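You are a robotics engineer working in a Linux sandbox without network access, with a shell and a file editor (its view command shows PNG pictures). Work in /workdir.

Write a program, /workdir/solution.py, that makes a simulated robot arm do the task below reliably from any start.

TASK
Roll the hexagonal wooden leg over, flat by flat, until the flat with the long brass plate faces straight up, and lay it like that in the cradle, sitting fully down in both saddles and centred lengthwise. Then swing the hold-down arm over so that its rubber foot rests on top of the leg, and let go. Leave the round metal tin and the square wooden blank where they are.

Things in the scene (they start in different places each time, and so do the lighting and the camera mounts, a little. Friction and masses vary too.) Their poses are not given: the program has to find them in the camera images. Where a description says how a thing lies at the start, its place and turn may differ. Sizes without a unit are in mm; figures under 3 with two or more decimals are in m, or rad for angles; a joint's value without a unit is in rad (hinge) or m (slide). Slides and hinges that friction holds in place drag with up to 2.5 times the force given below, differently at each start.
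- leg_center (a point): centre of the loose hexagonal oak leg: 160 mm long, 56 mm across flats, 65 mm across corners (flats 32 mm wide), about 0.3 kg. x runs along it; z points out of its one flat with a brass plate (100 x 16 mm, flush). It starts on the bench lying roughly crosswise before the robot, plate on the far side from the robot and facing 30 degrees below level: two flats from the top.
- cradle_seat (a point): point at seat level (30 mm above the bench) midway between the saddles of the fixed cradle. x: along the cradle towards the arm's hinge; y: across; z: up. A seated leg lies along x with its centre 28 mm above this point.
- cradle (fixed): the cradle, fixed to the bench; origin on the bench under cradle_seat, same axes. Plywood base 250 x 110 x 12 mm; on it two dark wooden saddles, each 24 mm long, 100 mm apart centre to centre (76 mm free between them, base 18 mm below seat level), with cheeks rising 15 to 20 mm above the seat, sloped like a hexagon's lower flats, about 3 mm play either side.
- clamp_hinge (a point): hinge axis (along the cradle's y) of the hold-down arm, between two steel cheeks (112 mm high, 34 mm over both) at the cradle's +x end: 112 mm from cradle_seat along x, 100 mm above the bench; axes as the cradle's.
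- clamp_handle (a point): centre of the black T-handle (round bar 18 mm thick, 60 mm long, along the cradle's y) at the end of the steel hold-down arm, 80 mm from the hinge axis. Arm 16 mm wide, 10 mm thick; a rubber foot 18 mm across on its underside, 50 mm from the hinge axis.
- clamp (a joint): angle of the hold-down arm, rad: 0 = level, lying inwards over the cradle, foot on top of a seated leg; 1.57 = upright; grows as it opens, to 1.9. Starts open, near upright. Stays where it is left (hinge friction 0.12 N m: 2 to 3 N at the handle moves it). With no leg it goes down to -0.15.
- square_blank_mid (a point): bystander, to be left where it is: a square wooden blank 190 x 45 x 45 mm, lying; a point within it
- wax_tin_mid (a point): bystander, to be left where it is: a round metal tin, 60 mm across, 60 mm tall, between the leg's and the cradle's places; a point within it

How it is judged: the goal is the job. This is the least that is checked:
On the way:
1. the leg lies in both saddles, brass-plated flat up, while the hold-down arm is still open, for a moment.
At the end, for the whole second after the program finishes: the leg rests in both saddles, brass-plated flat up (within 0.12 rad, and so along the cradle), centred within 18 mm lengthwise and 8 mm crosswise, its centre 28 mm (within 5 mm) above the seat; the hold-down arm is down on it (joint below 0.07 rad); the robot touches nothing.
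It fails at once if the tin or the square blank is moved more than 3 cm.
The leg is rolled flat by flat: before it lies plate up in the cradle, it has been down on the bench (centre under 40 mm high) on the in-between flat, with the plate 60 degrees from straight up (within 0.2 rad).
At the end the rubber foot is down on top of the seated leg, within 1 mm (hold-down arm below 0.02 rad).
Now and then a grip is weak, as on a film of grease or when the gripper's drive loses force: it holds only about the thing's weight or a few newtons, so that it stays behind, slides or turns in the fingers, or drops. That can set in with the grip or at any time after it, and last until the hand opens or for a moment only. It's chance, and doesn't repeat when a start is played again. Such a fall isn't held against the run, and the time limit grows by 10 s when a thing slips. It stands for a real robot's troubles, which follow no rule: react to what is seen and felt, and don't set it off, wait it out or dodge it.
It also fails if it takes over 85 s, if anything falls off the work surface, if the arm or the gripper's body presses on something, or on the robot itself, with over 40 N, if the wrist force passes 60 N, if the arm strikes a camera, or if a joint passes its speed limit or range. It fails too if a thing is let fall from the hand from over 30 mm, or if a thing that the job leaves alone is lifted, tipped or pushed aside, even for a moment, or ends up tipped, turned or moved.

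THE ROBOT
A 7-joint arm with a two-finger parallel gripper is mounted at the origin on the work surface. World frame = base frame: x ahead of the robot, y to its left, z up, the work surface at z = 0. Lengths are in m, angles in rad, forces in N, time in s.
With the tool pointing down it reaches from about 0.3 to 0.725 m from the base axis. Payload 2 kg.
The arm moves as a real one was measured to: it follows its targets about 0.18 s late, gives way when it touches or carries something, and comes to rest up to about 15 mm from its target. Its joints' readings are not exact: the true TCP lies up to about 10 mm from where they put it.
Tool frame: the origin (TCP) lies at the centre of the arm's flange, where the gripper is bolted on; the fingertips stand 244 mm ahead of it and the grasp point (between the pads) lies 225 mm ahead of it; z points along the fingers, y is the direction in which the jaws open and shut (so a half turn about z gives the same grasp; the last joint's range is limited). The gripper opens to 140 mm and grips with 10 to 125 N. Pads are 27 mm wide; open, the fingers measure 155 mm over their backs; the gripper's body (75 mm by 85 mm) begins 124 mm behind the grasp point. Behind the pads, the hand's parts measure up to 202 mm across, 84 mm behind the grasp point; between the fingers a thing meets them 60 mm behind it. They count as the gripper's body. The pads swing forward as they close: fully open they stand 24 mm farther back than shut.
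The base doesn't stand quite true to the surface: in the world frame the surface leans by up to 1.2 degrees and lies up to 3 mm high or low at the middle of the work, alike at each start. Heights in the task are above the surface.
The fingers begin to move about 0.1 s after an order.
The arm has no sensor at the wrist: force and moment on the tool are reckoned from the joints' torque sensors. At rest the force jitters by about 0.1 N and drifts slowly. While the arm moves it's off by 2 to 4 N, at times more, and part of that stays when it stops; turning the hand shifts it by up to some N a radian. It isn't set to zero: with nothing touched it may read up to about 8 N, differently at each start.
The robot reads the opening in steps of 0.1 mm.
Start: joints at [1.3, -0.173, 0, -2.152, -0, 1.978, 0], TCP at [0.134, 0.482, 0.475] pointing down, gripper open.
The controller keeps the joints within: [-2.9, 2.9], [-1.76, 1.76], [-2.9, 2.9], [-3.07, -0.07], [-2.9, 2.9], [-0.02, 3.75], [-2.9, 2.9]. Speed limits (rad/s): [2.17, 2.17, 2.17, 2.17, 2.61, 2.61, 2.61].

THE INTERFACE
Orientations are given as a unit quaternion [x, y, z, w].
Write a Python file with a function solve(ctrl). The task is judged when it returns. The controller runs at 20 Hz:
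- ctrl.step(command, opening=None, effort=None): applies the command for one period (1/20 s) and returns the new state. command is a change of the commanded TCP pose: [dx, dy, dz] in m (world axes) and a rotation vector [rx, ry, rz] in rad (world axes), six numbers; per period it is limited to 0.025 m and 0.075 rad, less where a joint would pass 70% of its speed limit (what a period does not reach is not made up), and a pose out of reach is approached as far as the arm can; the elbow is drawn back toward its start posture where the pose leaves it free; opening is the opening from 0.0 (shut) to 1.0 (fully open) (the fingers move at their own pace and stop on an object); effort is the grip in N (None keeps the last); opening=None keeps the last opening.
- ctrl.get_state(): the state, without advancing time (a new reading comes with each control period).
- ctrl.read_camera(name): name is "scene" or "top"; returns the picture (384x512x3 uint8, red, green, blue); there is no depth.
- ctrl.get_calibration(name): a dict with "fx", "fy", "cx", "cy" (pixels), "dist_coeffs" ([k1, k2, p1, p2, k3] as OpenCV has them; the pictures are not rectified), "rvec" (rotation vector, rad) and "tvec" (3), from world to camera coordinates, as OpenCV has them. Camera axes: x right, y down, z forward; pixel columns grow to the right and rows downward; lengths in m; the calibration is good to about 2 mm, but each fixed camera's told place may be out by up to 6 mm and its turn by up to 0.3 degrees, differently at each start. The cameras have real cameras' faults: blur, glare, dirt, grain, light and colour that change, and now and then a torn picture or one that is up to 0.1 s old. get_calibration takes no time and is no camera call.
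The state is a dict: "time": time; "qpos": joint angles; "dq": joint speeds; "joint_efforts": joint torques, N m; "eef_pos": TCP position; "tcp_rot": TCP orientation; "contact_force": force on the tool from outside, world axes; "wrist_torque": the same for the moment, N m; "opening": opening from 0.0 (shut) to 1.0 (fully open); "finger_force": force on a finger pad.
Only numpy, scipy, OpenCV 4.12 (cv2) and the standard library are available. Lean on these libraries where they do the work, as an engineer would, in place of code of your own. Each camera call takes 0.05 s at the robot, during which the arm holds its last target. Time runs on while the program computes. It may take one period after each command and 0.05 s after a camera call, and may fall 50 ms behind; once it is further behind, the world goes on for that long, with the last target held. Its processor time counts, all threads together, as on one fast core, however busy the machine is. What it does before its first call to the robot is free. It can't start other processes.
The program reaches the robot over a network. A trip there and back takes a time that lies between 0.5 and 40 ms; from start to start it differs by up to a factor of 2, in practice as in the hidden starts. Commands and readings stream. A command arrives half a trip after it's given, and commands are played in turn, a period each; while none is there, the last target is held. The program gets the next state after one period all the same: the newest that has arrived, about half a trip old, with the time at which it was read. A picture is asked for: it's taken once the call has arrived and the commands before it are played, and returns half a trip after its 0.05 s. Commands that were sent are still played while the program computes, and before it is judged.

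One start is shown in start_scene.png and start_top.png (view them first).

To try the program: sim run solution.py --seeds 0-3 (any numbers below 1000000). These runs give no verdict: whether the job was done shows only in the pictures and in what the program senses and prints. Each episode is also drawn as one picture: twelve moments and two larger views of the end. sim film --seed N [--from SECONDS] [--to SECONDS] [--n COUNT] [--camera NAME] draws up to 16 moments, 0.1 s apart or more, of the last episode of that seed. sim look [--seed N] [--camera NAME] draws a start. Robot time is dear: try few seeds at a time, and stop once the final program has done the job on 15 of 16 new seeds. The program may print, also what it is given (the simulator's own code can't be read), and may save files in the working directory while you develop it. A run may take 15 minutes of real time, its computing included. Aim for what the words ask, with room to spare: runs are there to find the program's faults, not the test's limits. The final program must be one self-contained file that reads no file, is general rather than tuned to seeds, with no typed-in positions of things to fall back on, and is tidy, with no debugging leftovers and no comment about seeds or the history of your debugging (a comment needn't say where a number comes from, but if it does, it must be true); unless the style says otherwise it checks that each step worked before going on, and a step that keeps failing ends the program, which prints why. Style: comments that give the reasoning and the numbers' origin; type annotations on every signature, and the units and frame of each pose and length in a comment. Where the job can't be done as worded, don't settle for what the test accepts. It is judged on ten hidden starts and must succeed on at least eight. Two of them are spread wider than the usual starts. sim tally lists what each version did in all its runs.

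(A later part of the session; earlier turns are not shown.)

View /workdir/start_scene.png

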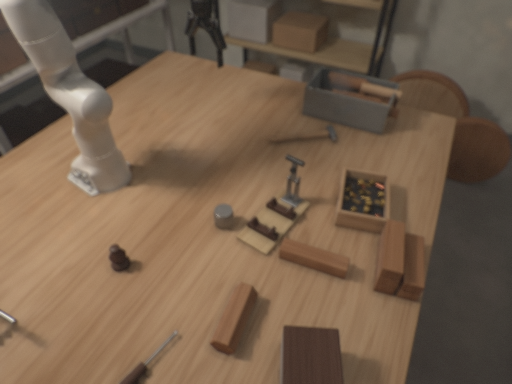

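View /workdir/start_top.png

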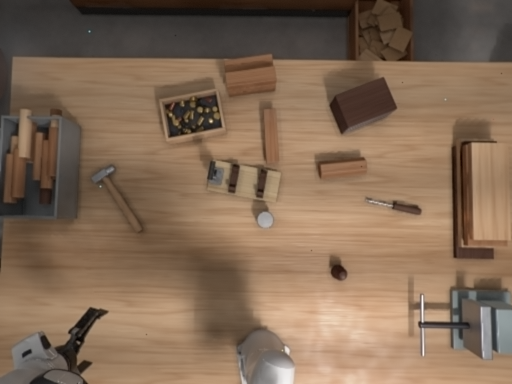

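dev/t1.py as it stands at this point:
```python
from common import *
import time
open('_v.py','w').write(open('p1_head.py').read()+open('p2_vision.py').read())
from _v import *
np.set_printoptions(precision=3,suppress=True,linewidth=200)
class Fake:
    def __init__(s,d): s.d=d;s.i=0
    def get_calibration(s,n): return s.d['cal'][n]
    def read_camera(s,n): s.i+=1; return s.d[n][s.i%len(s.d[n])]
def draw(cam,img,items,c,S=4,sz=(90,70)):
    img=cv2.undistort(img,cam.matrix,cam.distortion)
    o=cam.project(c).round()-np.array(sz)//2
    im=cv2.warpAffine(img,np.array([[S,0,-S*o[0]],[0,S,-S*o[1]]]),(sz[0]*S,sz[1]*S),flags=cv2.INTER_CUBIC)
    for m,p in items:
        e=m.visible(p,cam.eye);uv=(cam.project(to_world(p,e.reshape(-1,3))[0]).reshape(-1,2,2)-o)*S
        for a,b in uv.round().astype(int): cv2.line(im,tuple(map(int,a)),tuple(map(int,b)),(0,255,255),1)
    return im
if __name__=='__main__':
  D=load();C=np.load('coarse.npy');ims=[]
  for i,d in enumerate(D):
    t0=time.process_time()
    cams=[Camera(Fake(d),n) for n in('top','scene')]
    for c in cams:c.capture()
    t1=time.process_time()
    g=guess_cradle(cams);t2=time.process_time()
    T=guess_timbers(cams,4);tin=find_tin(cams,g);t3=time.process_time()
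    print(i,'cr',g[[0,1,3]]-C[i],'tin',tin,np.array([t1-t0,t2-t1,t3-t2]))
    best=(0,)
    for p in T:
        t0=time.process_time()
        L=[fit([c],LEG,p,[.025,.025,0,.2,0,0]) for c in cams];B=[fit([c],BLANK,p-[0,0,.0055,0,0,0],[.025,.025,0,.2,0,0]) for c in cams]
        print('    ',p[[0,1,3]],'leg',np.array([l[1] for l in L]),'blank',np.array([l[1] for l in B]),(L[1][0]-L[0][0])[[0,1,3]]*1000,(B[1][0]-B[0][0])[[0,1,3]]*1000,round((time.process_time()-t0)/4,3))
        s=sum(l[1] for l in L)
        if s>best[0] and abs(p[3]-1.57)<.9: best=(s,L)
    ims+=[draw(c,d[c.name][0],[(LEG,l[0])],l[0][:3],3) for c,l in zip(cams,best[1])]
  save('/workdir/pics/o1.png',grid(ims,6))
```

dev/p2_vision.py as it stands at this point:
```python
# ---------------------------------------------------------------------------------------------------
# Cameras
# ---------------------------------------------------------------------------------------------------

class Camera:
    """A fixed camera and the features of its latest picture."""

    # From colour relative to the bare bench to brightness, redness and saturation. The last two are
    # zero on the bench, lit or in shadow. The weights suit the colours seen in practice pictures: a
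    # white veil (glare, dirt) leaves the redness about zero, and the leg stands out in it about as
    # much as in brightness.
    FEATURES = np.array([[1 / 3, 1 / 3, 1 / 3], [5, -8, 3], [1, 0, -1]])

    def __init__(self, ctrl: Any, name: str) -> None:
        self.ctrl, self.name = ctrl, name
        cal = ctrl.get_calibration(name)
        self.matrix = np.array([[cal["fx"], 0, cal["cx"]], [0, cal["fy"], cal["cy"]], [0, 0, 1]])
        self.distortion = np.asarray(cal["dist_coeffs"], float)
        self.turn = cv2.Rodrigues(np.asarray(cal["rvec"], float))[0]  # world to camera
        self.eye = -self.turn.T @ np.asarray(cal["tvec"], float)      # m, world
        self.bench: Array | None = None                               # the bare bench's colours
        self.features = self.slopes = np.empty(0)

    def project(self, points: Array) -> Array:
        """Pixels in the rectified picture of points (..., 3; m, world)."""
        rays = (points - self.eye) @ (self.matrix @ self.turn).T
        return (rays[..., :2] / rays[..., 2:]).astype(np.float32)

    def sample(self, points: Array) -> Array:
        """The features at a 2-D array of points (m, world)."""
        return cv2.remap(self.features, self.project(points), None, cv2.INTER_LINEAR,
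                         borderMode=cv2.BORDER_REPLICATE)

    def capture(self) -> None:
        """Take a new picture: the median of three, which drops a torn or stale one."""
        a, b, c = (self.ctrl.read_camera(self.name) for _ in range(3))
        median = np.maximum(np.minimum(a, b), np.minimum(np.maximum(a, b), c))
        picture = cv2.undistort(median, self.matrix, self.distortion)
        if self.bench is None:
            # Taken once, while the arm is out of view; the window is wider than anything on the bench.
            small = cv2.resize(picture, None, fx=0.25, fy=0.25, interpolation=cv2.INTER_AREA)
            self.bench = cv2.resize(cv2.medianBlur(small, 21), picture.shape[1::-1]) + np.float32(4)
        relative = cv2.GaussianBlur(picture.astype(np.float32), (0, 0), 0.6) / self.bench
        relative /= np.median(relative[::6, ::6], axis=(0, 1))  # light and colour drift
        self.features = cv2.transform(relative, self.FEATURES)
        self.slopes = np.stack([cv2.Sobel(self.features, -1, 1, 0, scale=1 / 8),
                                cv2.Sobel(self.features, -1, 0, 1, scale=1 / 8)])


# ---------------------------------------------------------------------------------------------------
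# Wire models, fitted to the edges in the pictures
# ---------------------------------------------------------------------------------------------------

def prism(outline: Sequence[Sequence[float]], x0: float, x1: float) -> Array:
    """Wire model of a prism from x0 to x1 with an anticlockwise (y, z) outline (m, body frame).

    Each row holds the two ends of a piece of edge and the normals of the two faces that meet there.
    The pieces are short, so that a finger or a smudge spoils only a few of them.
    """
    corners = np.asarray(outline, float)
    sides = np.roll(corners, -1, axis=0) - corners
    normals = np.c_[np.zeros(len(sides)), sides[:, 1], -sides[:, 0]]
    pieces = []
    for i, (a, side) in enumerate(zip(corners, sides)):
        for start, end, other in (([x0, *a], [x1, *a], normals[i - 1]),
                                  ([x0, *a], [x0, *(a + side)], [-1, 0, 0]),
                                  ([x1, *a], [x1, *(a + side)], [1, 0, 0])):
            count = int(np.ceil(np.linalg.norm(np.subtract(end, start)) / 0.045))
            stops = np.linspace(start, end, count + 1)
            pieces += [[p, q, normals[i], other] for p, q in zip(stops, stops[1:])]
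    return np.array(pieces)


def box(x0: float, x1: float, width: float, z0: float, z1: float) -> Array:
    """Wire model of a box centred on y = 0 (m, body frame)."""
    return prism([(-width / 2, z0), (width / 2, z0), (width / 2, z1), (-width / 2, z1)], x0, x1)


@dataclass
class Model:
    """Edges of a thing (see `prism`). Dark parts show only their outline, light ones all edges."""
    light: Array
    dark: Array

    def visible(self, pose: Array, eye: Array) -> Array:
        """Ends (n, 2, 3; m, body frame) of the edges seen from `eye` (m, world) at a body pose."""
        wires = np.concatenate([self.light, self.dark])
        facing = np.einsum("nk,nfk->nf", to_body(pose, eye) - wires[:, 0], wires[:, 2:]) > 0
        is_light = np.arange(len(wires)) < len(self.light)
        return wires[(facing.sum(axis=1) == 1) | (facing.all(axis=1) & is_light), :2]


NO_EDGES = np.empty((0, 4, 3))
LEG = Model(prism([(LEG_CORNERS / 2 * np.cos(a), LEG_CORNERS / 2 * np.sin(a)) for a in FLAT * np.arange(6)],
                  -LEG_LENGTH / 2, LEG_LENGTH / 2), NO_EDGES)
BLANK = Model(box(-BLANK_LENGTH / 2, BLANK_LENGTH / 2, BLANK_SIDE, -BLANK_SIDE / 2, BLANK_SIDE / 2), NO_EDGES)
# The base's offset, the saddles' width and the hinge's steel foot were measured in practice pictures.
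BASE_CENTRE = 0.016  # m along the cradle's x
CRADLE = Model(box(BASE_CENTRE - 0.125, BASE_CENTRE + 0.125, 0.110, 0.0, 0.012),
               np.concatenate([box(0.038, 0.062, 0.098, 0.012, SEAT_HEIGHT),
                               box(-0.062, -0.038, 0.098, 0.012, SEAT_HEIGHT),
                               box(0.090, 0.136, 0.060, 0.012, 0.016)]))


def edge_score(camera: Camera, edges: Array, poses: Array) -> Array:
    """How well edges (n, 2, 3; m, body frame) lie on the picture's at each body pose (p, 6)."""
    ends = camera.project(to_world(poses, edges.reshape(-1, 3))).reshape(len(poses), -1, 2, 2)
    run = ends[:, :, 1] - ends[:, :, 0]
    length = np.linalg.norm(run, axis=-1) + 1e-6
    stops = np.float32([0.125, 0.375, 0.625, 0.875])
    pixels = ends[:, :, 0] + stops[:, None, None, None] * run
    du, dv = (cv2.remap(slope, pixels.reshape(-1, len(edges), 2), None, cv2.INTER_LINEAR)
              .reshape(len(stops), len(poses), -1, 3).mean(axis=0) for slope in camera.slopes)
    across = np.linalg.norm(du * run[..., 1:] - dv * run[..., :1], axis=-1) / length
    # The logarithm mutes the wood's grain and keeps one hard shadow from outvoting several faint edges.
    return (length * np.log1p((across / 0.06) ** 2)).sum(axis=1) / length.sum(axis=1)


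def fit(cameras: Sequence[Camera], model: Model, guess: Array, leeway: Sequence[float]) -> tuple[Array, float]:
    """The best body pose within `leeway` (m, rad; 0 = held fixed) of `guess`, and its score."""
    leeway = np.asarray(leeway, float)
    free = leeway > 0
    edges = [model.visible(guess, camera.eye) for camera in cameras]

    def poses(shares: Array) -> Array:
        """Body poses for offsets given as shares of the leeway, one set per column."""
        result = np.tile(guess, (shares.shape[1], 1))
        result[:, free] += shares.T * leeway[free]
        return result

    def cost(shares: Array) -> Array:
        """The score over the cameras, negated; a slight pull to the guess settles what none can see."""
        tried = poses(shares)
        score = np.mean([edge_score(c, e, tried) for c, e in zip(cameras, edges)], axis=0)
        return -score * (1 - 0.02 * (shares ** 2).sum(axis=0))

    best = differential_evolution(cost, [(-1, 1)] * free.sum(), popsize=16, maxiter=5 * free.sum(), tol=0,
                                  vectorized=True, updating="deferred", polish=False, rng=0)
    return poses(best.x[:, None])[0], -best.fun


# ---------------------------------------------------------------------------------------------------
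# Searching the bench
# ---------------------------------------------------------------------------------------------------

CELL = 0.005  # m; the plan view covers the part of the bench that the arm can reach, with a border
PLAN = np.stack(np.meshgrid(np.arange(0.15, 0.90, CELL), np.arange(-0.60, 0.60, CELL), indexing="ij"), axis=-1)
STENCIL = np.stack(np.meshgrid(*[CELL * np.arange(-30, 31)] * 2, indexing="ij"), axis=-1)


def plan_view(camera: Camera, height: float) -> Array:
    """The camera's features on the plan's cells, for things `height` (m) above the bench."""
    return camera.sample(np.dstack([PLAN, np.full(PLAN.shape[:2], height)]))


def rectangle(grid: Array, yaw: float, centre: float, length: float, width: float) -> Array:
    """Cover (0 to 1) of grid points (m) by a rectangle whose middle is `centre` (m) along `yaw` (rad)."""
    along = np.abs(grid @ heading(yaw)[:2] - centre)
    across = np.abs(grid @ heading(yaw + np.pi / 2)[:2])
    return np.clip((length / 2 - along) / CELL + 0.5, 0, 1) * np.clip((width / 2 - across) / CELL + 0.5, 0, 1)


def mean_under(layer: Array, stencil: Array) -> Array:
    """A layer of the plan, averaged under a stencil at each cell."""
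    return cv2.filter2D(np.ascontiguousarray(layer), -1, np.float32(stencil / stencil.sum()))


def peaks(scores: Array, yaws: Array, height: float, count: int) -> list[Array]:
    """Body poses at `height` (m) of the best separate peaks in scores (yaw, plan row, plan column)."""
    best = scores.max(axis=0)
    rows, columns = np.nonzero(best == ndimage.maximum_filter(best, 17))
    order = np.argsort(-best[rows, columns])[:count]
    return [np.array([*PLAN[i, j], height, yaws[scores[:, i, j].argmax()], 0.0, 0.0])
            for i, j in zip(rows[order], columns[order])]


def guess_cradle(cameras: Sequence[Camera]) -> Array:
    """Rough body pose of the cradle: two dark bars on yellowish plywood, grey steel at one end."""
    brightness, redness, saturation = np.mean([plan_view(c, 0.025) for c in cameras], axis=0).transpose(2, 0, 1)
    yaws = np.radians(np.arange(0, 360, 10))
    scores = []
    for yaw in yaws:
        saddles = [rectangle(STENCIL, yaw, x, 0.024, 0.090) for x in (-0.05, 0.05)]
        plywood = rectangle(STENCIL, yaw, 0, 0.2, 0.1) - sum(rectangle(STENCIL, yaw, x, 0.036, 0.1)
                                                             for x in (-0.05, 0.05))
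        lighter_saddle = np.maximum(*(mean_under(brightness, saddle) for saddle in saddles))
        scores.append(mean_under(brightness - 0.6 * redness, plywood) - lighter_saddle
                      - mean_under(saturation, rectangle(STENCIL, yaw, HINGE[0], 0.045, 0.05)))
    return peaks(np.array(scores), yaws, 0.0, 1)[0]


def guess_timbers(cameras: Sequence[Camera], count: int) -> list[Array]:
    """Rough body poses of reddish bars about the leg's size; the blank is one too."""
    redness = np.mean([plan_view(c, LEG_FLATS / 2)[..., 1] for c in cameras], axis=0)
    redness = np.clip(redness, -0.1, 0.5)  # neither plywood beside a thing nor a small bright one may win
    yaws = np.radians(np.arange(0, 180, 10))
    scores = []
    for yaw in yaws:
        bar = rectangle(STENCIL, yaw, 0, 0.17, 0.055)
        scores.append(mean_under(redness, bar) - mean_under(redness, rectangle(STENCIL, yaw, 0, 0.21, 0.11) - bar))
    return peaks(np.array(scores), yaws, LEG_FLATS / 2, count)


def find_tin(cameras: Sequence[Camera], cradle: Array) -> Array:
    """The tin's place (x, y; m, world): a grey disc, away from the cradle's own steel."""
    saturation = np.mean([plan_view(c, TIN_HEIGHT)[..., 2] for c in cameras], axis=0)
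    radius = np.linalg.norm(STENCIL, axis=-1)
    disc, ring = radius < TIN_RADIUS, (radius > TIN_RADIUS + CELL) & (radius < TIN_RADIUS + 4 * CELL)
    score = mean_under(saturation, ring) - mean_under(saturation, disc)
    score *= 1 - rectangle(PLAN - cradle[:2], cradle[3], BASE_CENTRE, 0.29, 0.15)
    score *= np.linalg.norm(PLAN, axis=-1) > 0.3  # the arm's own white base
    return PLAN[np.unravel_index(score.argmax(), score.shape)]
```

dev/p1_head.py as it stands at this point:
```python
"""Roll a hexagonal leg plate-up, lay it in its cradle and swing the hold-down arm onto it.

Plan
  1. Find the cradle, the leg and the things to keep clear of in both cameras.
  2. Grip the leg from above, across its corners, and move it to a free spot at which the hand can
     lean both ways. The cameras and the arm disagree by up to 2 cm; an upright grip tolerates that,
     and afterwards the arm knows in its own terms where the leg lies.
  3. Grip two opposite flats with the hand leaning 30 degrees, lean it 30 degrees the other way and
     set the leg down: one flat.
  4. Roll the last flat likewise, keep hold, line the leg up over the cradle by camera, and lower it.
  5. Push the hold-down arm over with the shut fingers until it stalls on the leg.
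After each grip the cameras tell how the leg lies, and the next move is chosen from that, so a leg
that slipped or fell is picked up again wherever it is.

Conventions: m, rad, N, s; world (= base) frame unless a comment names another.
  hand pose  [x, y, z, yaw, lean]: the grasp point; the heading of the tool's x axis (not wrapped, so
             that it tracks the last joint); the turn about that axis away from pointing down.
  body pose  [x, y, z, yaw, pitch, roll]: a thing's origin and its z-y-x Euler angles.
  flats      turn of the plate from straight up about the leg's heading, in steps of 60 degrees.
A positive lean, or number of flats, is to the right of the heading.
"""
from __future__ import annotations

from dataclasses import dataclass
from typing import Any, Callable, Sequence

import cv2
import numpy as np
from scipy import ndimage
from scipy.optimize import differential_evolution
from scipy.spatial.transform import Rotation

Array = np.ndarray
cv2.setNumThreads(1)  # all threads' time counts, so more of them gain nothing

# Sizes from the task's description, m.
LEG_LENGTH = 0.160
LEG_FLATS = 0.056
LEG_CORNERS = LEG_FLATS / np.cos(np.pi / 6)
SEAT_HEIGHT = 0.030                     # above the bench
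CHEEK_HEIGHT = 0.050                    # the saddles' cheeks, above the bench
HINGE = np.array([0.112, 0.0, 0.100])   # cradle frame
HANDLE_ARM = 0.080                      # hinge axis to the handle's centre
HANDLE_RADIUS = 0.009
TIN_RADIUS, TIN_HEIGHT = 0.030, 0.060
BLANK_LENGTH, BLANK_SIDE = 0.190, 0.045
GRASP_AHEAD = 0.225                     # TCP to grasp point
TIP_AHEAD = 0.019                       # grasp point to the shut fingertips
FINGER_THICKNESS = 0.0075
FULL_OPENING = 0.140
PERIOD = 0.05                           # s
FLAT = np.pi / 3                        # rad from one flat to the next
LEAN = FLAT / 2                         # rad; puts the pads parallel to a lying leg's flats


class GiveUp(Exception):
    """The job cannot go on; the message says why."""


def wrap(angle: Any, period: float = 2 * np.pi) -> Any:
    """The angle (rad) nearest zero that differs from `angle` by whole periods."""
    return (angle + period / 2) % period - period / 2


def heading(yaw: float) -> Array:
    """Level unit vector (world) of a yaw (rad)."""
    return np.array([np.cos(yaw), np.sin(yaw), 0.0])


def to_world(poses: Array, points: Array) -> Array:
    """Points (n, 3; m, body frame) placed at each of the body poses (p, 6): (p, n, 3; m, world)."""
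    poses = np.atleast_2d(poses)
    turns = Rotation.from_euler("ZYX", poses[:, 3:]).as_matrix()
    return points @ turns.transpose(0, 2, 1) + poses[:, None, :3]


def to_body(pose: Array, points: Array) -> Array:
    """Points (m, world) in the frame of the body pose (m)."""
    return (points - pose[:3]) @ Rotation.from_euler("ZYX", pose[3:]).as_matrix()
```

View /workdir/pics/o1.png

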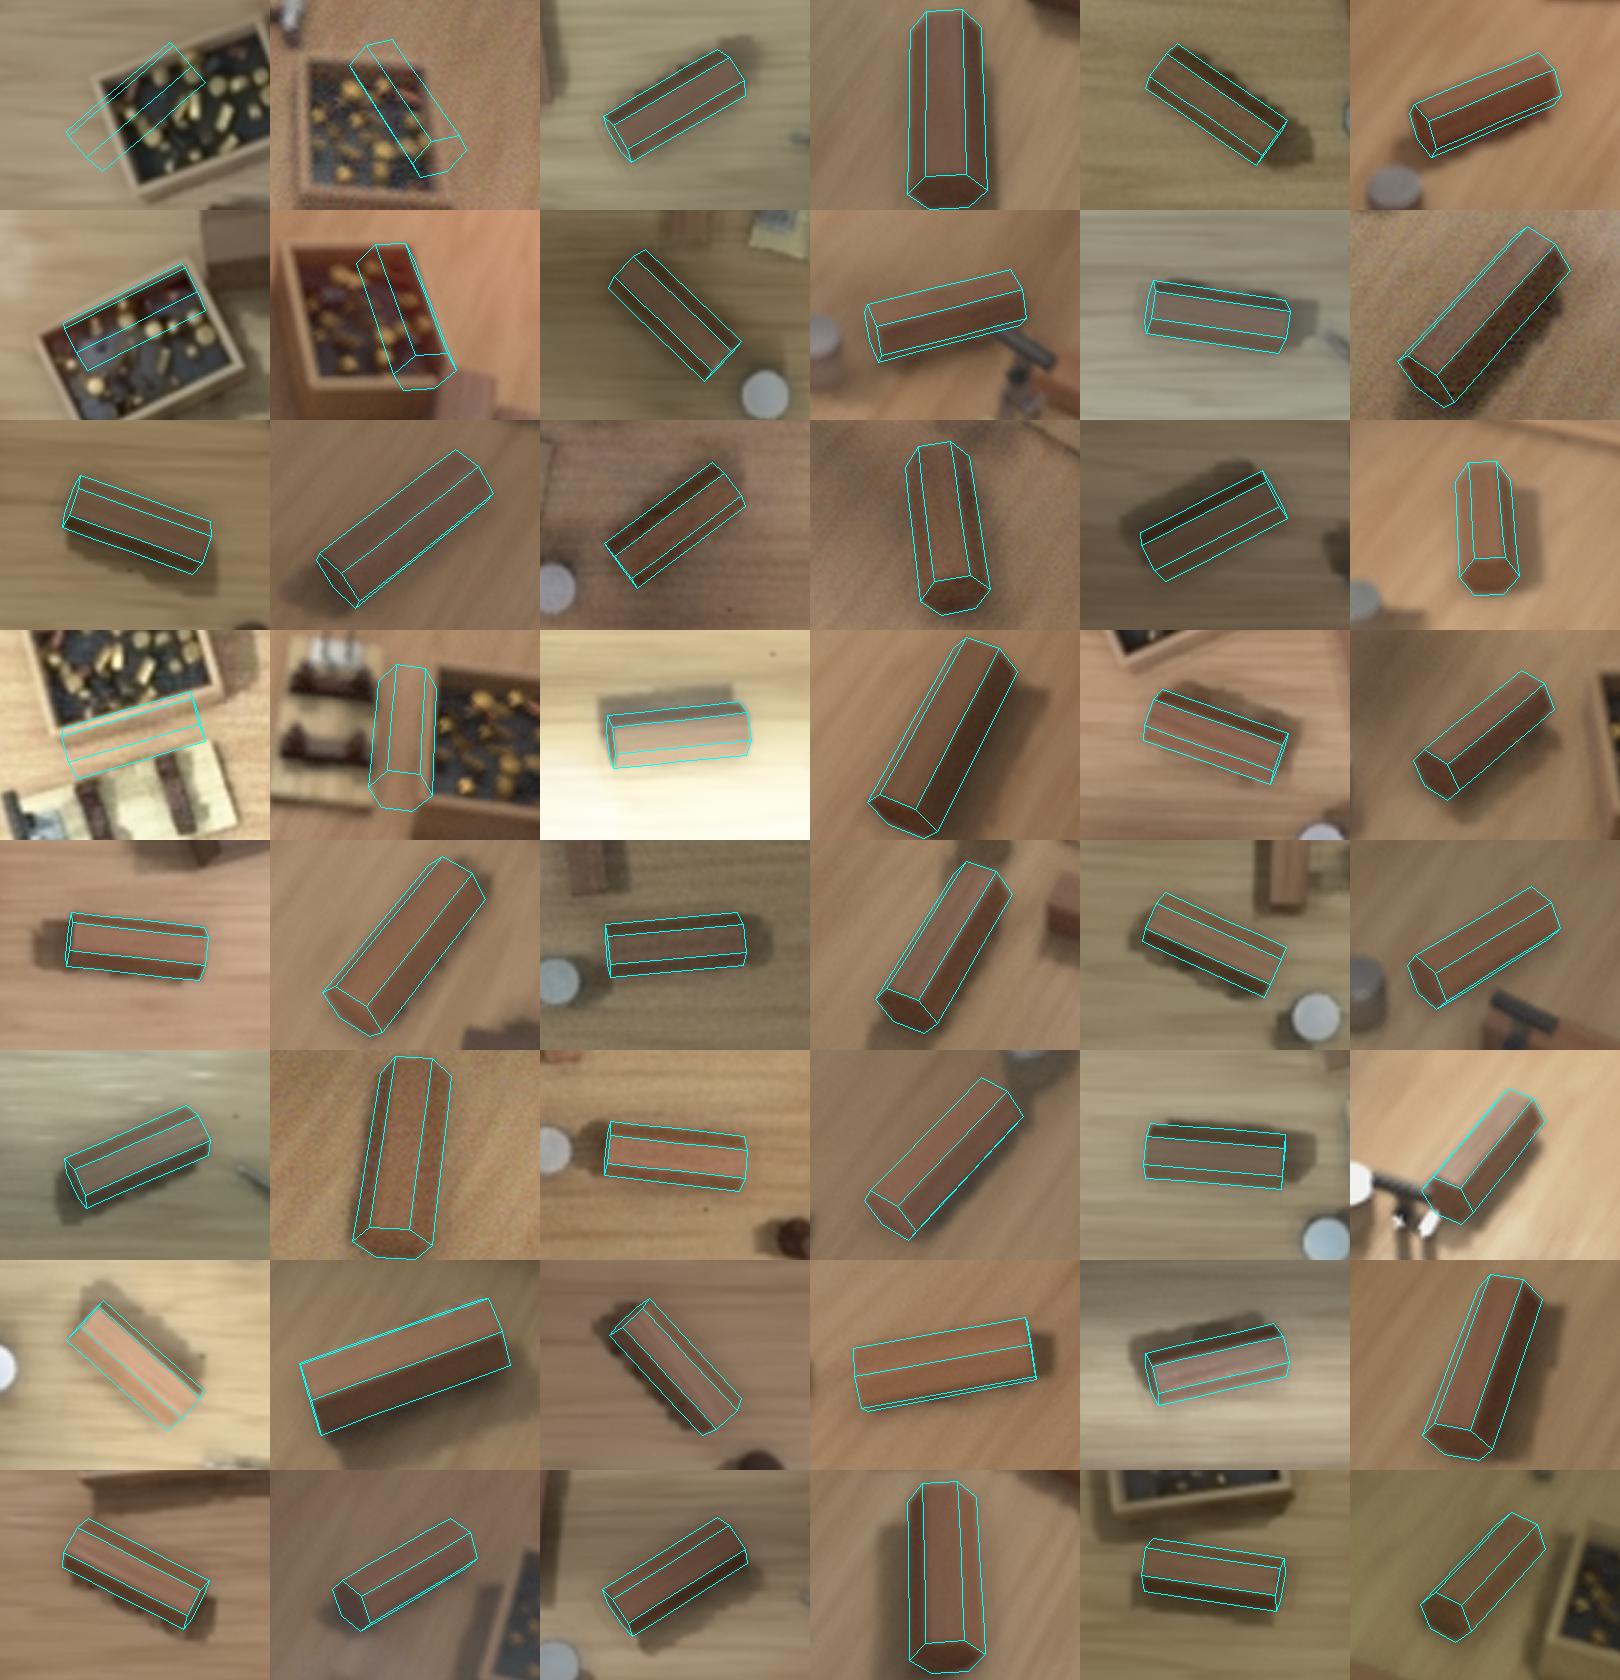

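```bash
cd /workdir/dev; python3 - <<'E'
s=open('p2_vision.py').read()
i=s.index('CELL = 0.005')
s=s[:i]+'''CELL = 0.005  # m; the plan view covers the part of the bench that the arm can reach, with a border
PLAN = np.stack(np.meshgrid(0.15 + CELL * np.arange(150), -0.60 + CELL * np.arange(240), indexing="ij"), axis=-1)
PLAN_RANGE = np.linalg.norm(PLAN, axis=-1)  # m from the base's axis
# Offsets (m) from a stencil's middle, wrapped round as the Fourier transform wants them.
STENCIL = np.fft.ifftshift(PLAN - PLAN[75, 120], axes=(0, 1))
YAWS = np.radians(np.arange(0, 360, 10))


def plan_view(camera: Camera, height: float) -> Array:
    """The camera's features on the plan's cells, for things `height` (m) above the bench."""
    return camera.sample(np.dstack([PLAN, np.full(PLAN.shape[:2], height)]))


def rectangle(grid: Array, yaw: float, centre: float, length: float, width: float) -> Array:
    """Cover (0 to 1) of grid points (m) by a rectangle whose middle is `centre` (m) along `yaw` (rad)."""
    along = np.abs(grid @ heading(yaw)[:2] - centre)
    across = np.abs(grid @ heading(yaw + np.pi / 2)[:2])
    return np.clip((length / 2 - along) / CELL + 0.5, 0, 1) * np.clip((width / 2 - across) / CELL + 0.5, 0, 1)


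def stencils(yaws: Array, part: tuple[float, float, float], *holes: tuple[float, float, float]) -> Array:
    """Spectra of a rectangle less its holes (centre, length, width; m) at each yaw (rad)."""
    covers = np.float32([rectangle(STENCIL, yaw, *part) - sum(rectangle(STENCIL, yaw, *hole) for hole in holes)
                         for yaw in yaws])
    return fft.rfft2(covers / covers.sum(axis=(1, 2), keepdims=True)).conj()


# Worked out on loading, when computing takes no robot time.
SADDLES = [stencils(YAWS, (x, 0.024, 0.090)) for x in (-0.05, 0.05)]
PLYWOOD = stencils(YAWS, (0, 0.2, 0.1), (-0.05, 0.036, 0.1), (0.05, 0.036, 0.1))
HINGE_FOOT = stencils(YAWS, (HINGE[0], 0.045, 0.050))
TIMBER = stencils(YAWS[:18], (0, 0.170, 0.055))
ROUND_TIMBER = stencils(YAWS[:18], (0, 0.210, 0.110), (0, 0.170, 0.055))


def mean_under(layer: Array, spectra: Array) -> Array:
    """A layer of the plan, averaged under each of the stencils at every cell."""
    return fft.irfft2(fft.rfft2(np.float32(layer)) * spectra)


def peaks(scores: Array, height: float, count: int) -> list[tuple[Array, float]]:
    """The best separate peaks in reach of scores (yaw, row, column): body pose at `height` (m), score."""
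    best = scores.max(axis=0) * ((PLAN_RANGE > 0.25) & (PLAN_RANGE < 0.80))
    rows, columns = np.nonzero(best == ndimage.maximum_filter(best, 17))
    order = np.argsort(-best[rows, columns])[:count]
    return [(np.array([*PLAN[i, j], height, YAWS[scores[:, i, j].argmax()], 0.0, 0.0]), best[i, j])
            for i, j in zip(rows[order], columns[order])]


def guess_cradle(cameras: Sequence[Camera]) -> Array:
    """Rough body pose of the cradle: two dark bars on yellowish plywood, grey steel at one end."""
    brightness, redness, saturation = np.mean([plan_view(c, 0.025) for c in cameras], axis=0).transpose(2, 0, 1)
    lighter_saddle = np.maximum(*(mean_under(brightness, saddle) for saddle in SADDLES))
    scores = mean_under(brightness - 0.6 * redness, PLYWOOD) - lighter_saddle - mean_under(saturation, HINGE_FOOT)
    return peaks(scores, 0.0, 1)[0][0]


def guess_timbers(cameras: Sequence[Camera], height: float, ignore: Array, count: int) -> list[tuple[Array, float]]:
    """Rough body poses and scores of reddish bars like the leg, off the plan's cells in `ignore`."""
    # Clipped, so that neither plywood beside a thing nor a small, very red thing can win.
    redness = np.mean([np.clip(plan_view(c, height)[..., 1], -0.05, 0.5) for c in cameras], axis=0)
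    return peaks(mean_under(redness * ~ignore, TIMBER - ROUND_TIMBER), height, count)


def find_tin(cameras: Sequence[Camera], ignore: Array) -> Array:
    """The tin's place (x, y; m, world): a grey disc, off the plan's cells in `ignore`."""
    saturation = np.mean([plan_view(c, TIN_HEIGHT)[..., 2] for c in cameras], axis=0)
    radius = np.linalg.norm(STENCIL, axis=-1)
    disc, ring = radius < TIN_RADIUS, (radius > TIN_RADIUS + CELL) & (radius < TIN_RADIUS + 4 * CELL)
    score = mean_under(saturation, fft.rfft2(ring / ring.sum() - disc / disc.sum()))
    score *= ~ignore & (PLAN_RANGE > 0.3) & (PLAN_RANGE < 0.75)
    return PLAN[np.unravel_index(score.argmax(), score.shape)]


def footprint(pose: Array, centre: float, length: float, width: float) -> Array:
    """The plan's cells under a rectangle (m) whose middle is `centre` (m) along a body pose's x."""
    return rectangle(PLAN - pose[:2], pose[3], centre, length, width) > 0


@dataclass
class Scene:
    """Where the things are at the start, as the cameras have it."""
    cradle: Array   # body pose
    leg: Array      # body pose
    blank: Array    # body pose
    tin: Array      # x, y; m, world
    clutter: Array  # the plan's cells that do not look like bare bench


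ROUGH = (0.025, 0.025, 0, 0.2, 0, 0)         # leeway (m, rad) round a guess from the plan view
FINE = (0.008, 0.008, 0.008, 0.05, 0, 0)     # leeway round a first fit; the height takes up the bench's lean


def survey(cameras: Sequence[Camera]) -> Scene:
    """Find everything on the bench, and shift the two cameras so that they agree."""
    def fit_each(model: Model, guess: Array) -> tuple[Array, Array]:
        """Body poses and scores, one per camera."""
        poses, scores = zip(*(fit([camera], model, guess, ROUGH) for camera in cameras))
        return np.array(poses), np.array(scores)

    # Dirt can hide the hinge's foot from the rough search, so both ways round are tried.
    guess = guess_cradle(cameras)
    cradle = max((fit_each(CRADLE, guess + [0, 0, 0, turn, 0, 0]) for turn in (0, np.pi)), key=lambda f: f[1].sum())
    on_cradle = footprint(cradle[0][0], BASE_CENTRE, 0.27, 0.13)

    # The leg and the blank are of the same wood; they are told apart by which model fits which.
    guesses = guess_timbers(cameras, LEG_FLATS / 2, on_cradle, 3)
    legs = [fit_each(LEG, pose) for pose, _ in guesses]
    blanks = [fit_each(BLANK, np.r_[pose[:2], BLANK_SIDE / 2, pose[3:]]) for pose, _ in guesses]
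    i, j = max(permutations(range(len(guesses)), 2),
               key=lambda pair: guesses[pair[0]][1] * legs[pair[0]][1].sum() * guesses[pair[1]][1] * blanks[pair[1]][1].sum())
    found = [(CRADLE, *cradle), (LEG, *legs[i]), (BLANK, *blanks[j])]
    if min(scores.max() for _, _, scores in found) < 0.5:  # true fits scored 0.87 and more in practice
        raise GiveUp("the cradle, the leg and the blank were not all recognised")

    # Each camera's told pose is some mm out. Meeting half way also averages their errors.
    half_gap = np.median([poses[1, :3] - poses[0, :3] for _, poses, _ in found], axis=0) / 2
    shifts = [half_gap, -half_gap]
    for camera, shift in zip(cameras, shifts):
        camera.eye += shift
    cradle, leg, blank = (fit(cameras, model, poses[scores.argmax()] + np.r_[shifts[scores.argmax()], 0, 0, 0], FINE)[0]
                          for model, poses, scores in found)
    return Scene(cradle, leg, blank, find_tin(cameras, on_cradle), find_clutter(cameras[0]))


def find_clutter(top: Camera) -> Array:
    """The plan's cells with anything on them: a sharp edge, or a colour unlike the bench's."""
    features = cv2.GaussianBlur(plan_view(top, 0.02), (0, 0), 0.7)
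    contrast = cv2.morphologyEx(features[..., 0], cv2.MORPH_GRADIENT, np.ones((3, 3)))
    marked = (contrast > 0.16) | (features[..., 0] < 0.5) | (np.abs(features[..., 1]) > 0.3)
    labels, _ = ndimage.label(ndimage.binary_closing(marked, iterations=2))
    return (labels > 0) & (np.bincount(labels.ravel()) > 30)[labels]  # specks are grain or dust


'''
open('p2_vision.py','w').write(s)
h=open('p1_head.py').read().replace('from scipy import ndimage','from scipy import fft, ndimage').replace('from typing import','from itertools import permutations\nfrom typing import').replace('from dataclasses','from collections import deque\nfrom dataclasses')
open('p1_head.py','w').write(h)
t=open('t1.py').read()
t=t[:t.index("if __name__")]+'''if __name__=='__main__':
  D=load();C=np.load('coarse.npy');ims=[];maps=[]
  for i,d in enumerate(D):
    t0=time.process_time()
    cams=[Camera(Fake(d),n) for n in('top','scene')];e0=cams[0].eye.copy()
    for c in cams:c.capture()
    s=survey(cams);t1=time.process_time()
    g=guess_timbers(cams,.028,footprint(s.cradle,.016,.27,.13),3)
    print(i,s.cradle[:4],s.leg[:4],s.blank[:4],s.tin,(cams[0].eye-e0)[:2],np.array([x[1] for x in g]),round(t1-t0,2))
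    ims+=[draw(c,d[c.name][0],[(LEG,s.leg)],s.leg[:3],3) for c in cams]
    im=cv2.remap(cv2.undistort(d['top'][0],cams[0].matrix,cams[0].distortion),cams[0].project(np.dstack([PLAN,PLAN[...,0]*0+.02])),None,1)
    im[s.clutter,2]=255; im[np.linalg.norm(PLAN-s.tin,axis=-1)<.015]=(255,0,0)
    maps.append(cv2.resize(im[::-1,::-1],None,fx=1.7,fy=1.7))
  save('/workdir/pics/o1.png',grid(ims,6));save('/workdir/pics/o2.png',grid(maps,4))
'''
open('t1.py','w').write(t)
E
python3 t1.py
```

View /workdir/pics/o1.png

View /workdir/pics/o2.png

```text
0 [ 0.648 -0.259  0.004  1.651] [0.626 0.172 0.027 1.505] [ 0.739 -0.011  0.021  0.184] [0.46 0.04] [-0.004  0.001] [0.214 0.133 0.075] 1.37
1 [ 0.61   0.147 -0.001  1.507] [ 0.611 -0.195  0.027  2.084] [ 0.706 -0.014  0.021  0.132] [ 0.43  -0.005] [ 0.003 -0.005] [0.369 0.303 0.092] 0.81
2 [ 0.469 -0.295  0.007  1.252] [0.492 0.195 0.028 0.978] [0.69  0.047 0.022 0.292] [0.48 0.02] [-0.002  0.001] [0.235 0.209 0.16 ] 0.9
3 [ 0.48   0.177 -0.001  1.325] [ 0.601 -0.3    0.029  1.852] [ 0.669  0.02   0.022 -0.029] [ 0.51  -0.005] [-0.  0.] [0.223 0.217 0.141] 0.6
4 [ 0.666 -0.113 -0.     1.339] [0.555 0.122 0.029 0.811] [ 0.741  0.1    0.022 -0.079] [0.46 0.01] [-0.     0.002] [0.249 0.233 0.099] 0.63
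5 [0.516 0.102 0.    1.253] [ 0.576 -0.205  0.028  1.407] [0.711 0.024 0.022 0.089] [ 0.385 -0.07 ] [-0.    -0.001] [0.242 0.205 0.104] 0.82
6 [ 0.65   0.19  -0.002  1.799] [ 0.431 -0.168  0.033  1.256] [ 0.7   -0.008  0.022  2.908] [0.49  0.045] [-0.001  0.001] [0.24  0.227 0.107] 0.55
7 [ 0.537  0.14  -0.     1.393] [ 0.477 -0.123  0.03   2.225] [ 0.7   -0.01   0.018  0.243] [0.405 0.02 ] [0.002 0.002] [0.182 0.157 0.078] 0.54
8 [ 0.546 -0.22   0.002  1.477] [0.508 0.225 0.025 2.084] [ 0.654 -0.009  0.022  2.756] [0.455 0.03 ] [ 0.004 -0.001] [0.215 0.199 0.139] 0.71
9 [0.653 0.233 0.    1.865] [ 0.596 -0.227  0.029  1.523] [0.651 0.007 0.021 2.955] [0.46  0.035] [-0.006  0.001] [0.157 0.113 0.107] 0.72
10 [ 0.436  0.263 -0.002  1.233] [ 0.57  -0.234  0.032  1.667] [0.667 0.003 0.022 2.79 ] [0.475 0.04 ] [ 0.002 -0.002] [0.187 0.172 0.074] 0.54
11 [ 0.521 -0.186  0.004  1.81 ] [0.588 0.17  0.027 1.27 ] [0.7   0.    0.022 0.264] [0.46 0.04] [0.002 0.002] [0.349 0.272 0.093] 0.54
12 [ 0.579  0.234 -0.002  1.294] [ 0.636 -0.16   0.03   1.461] [ 0.706  0.053  0.023 -0.041] [0.48 0.03] [ 0.002 -0.005] [0.306 0.251 0.077] 0.54
13 [ 0.568  0.2   -0.001  1.219] [ 0.534 -0.111  0.029  1.646] [ 0.691 -0.     0.021  0.119] [0.495 0.03 ] [-0.003 -0.001] [0.279 0.229 0.116] 0.73
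14 [ 0.646 -0.204  0.004  1.458] [0.534 0.107 0.028 1.166] [ 0.679  0.017  0.022 -0.029] [ 0.45  -0.015] [ 0.001 -0.002] [0.36  0.3   0.117] 0.99
15 [ 0.625  0.244 -0.001  1.724] [ 0.602 -0.245  0.029  2.   ] [ 0.677 -0.017  0.021  0.192] [0.51  0.025] [-0.001  0.001] [0.283 0.278 0.081] 0.58
16 [ 0.455  0.311 -0.001  1.813] [ 0.444 -0.123  0.029  1.442] [0.653 0.016 0.022 0.105] [0.455 0.025] [0.004 0.003] [0.351 0.341 0.148] 0.58
17 [ 0.533 -0.152  0.005  1.662] [0.504 0.145 0.027 1.516] [0.705 0.017 0.022 0.211] [0.41  0.015] [ 0.004 -0.003] [0.227 0.174 0.105] 0.58
18 [0.436 0.1   0.    1.618] [ 0.647 -0.261  0.028  0.849] [0.705 0.011 0.02  0.006] [ 0.635 -0.09 ] [ 0.002 -0.001] [0.366 0.343 0.135] 0.63
19 [ 0.436  0.307 -0.001  1.603] [ 0.42  -0.18   0.029  0.733] [ 0.711  0.017  0.02  -0.085] [0.515 0.035] [-0.005 -0.001] [0.247 0.233 0.098] 0.57
20 [ 0.431  0.31  -0.003  1.909] [ 0.525 -0.198  0.033  1.788] [ 0.699 -0.002  0.022  2.918] [0.495 0.04 ] [0.003 0.   ] [0.341 0.335 0.084] 0.57
21 [ 0.641 -0.224  0.001  1.296] [0.632 0.232 0.026 1.077] [ 0.685  0.022  0.03  -0.02 ] [ 0.48 -0.01] [-0.003 -0.   ] [0.261 0.236 0.072] 0.57
22 [0.469 0.125 0.    7.843] [ 0.599 -0.178  0.028  2.123] [ 0.691 -0.003  0.02   2.996] [ 0.5   -0.035] [-0.001  0.002] [0.368 0.32  0.09 ] 0.57
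23 [ 0.535 -0.273  0.004  1.368] [0.648 0.262 0.024 1.434] [0.679 0.049 0.022 0.075] [0.49  0.045] [-0.002  0.003] [0.354 0.304 0.151] 0.59
```

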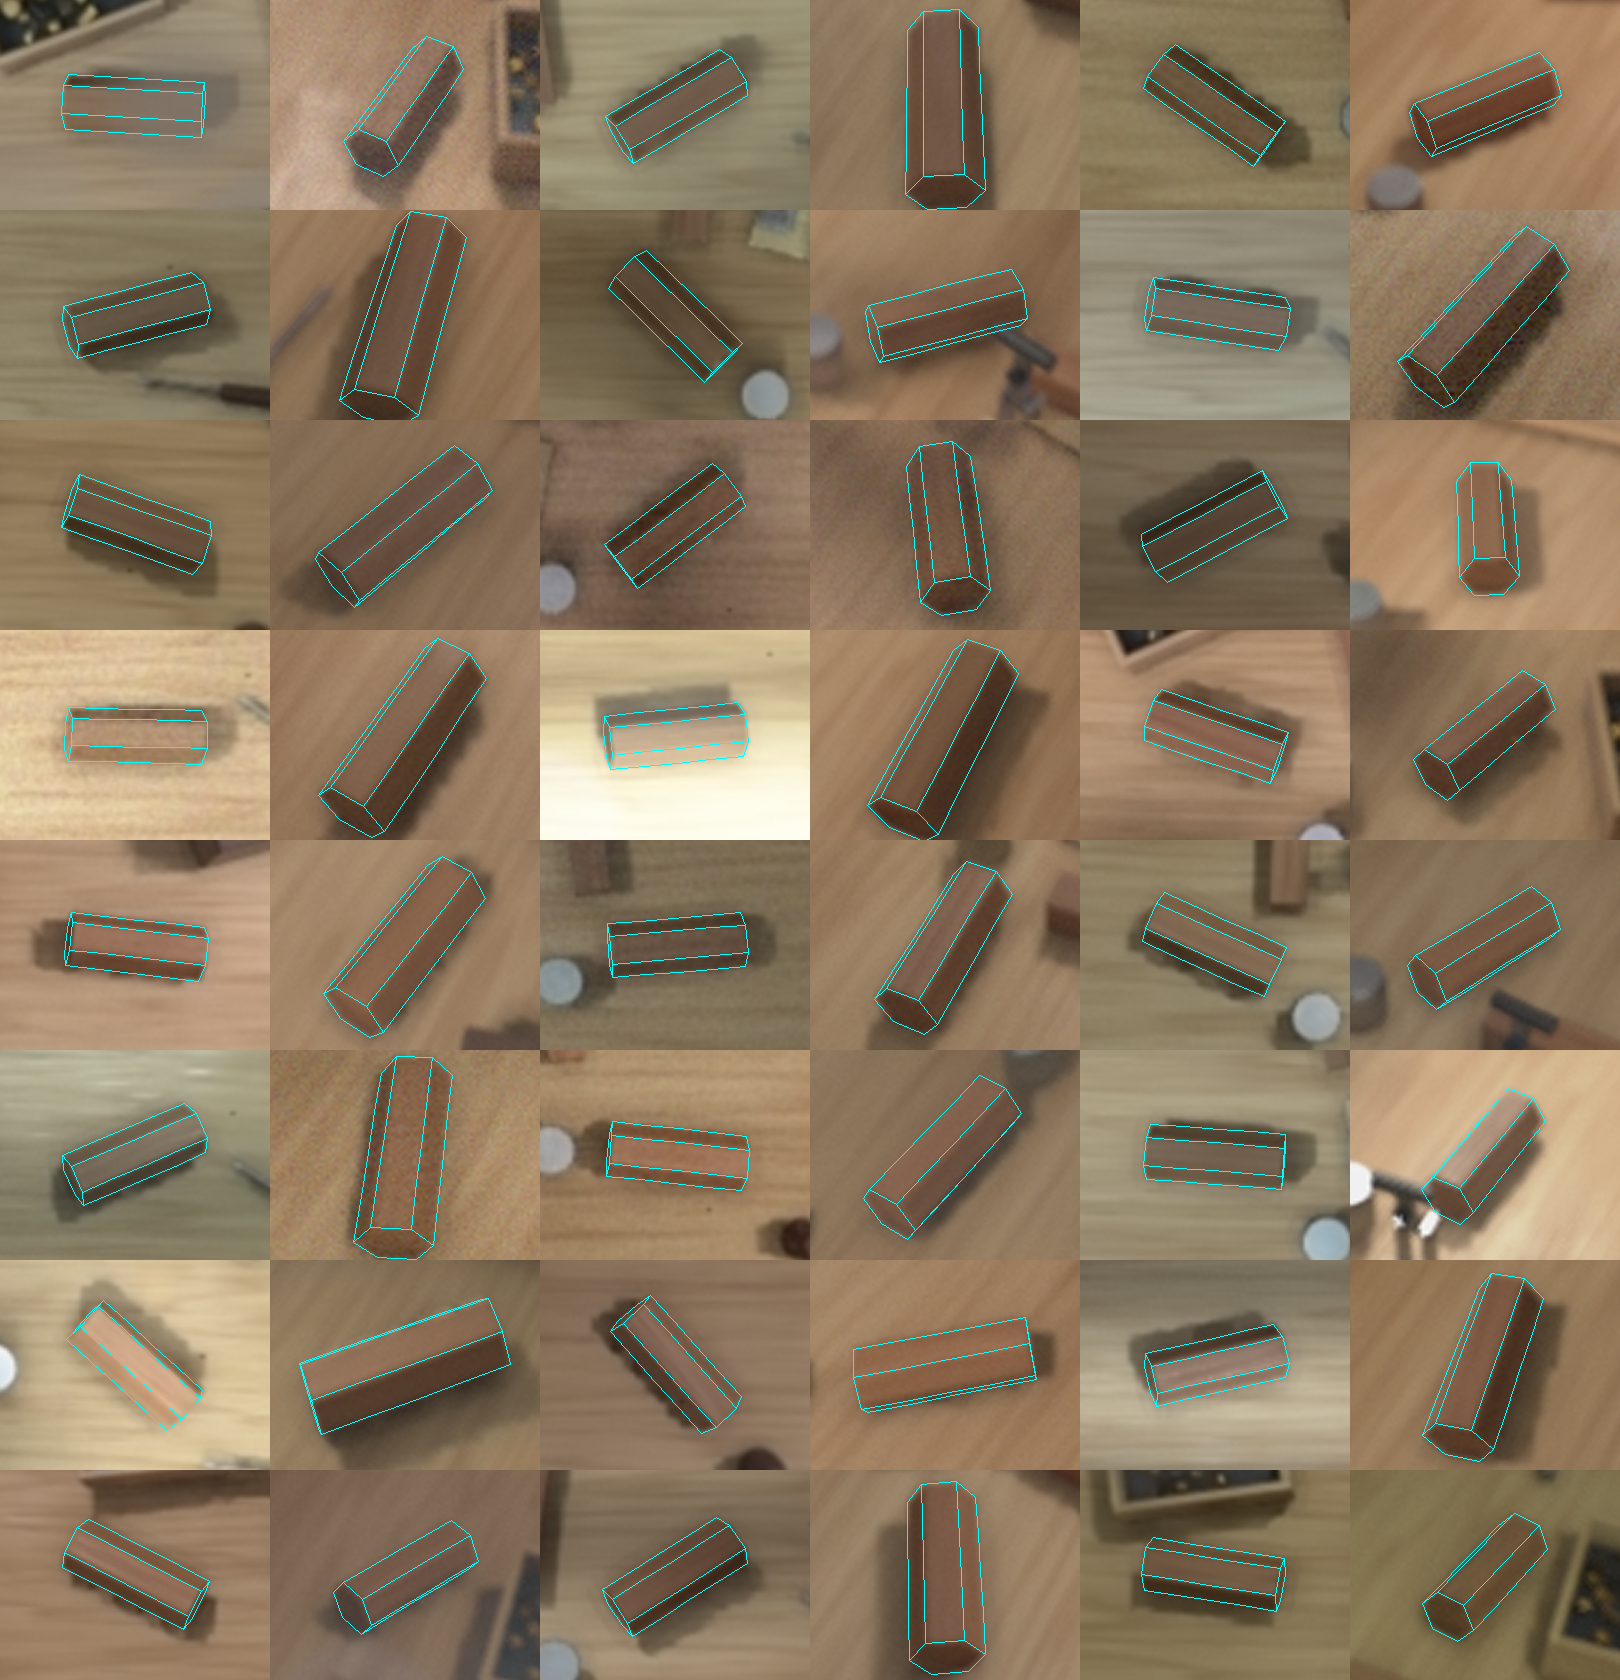

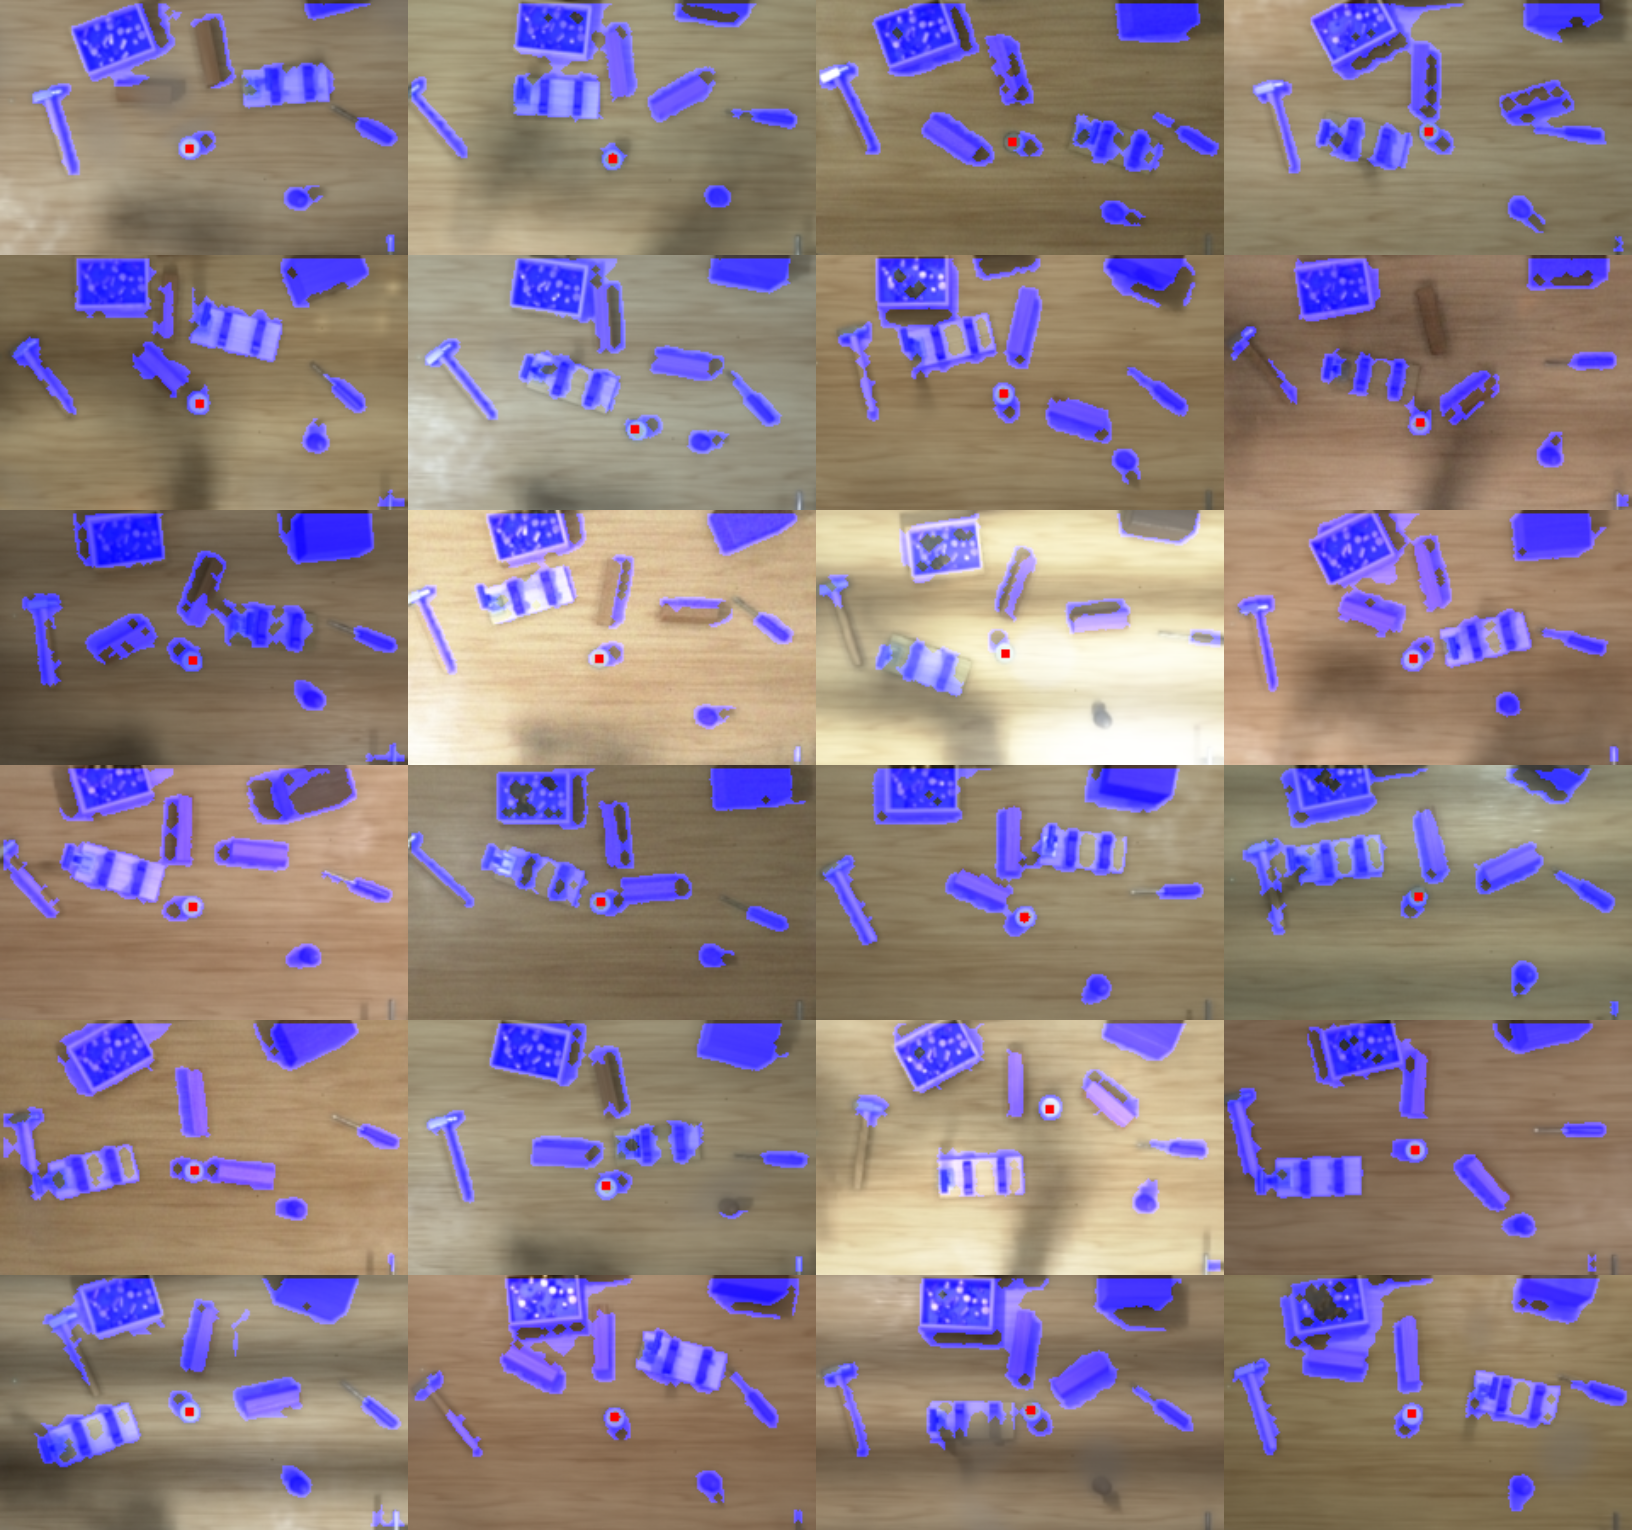

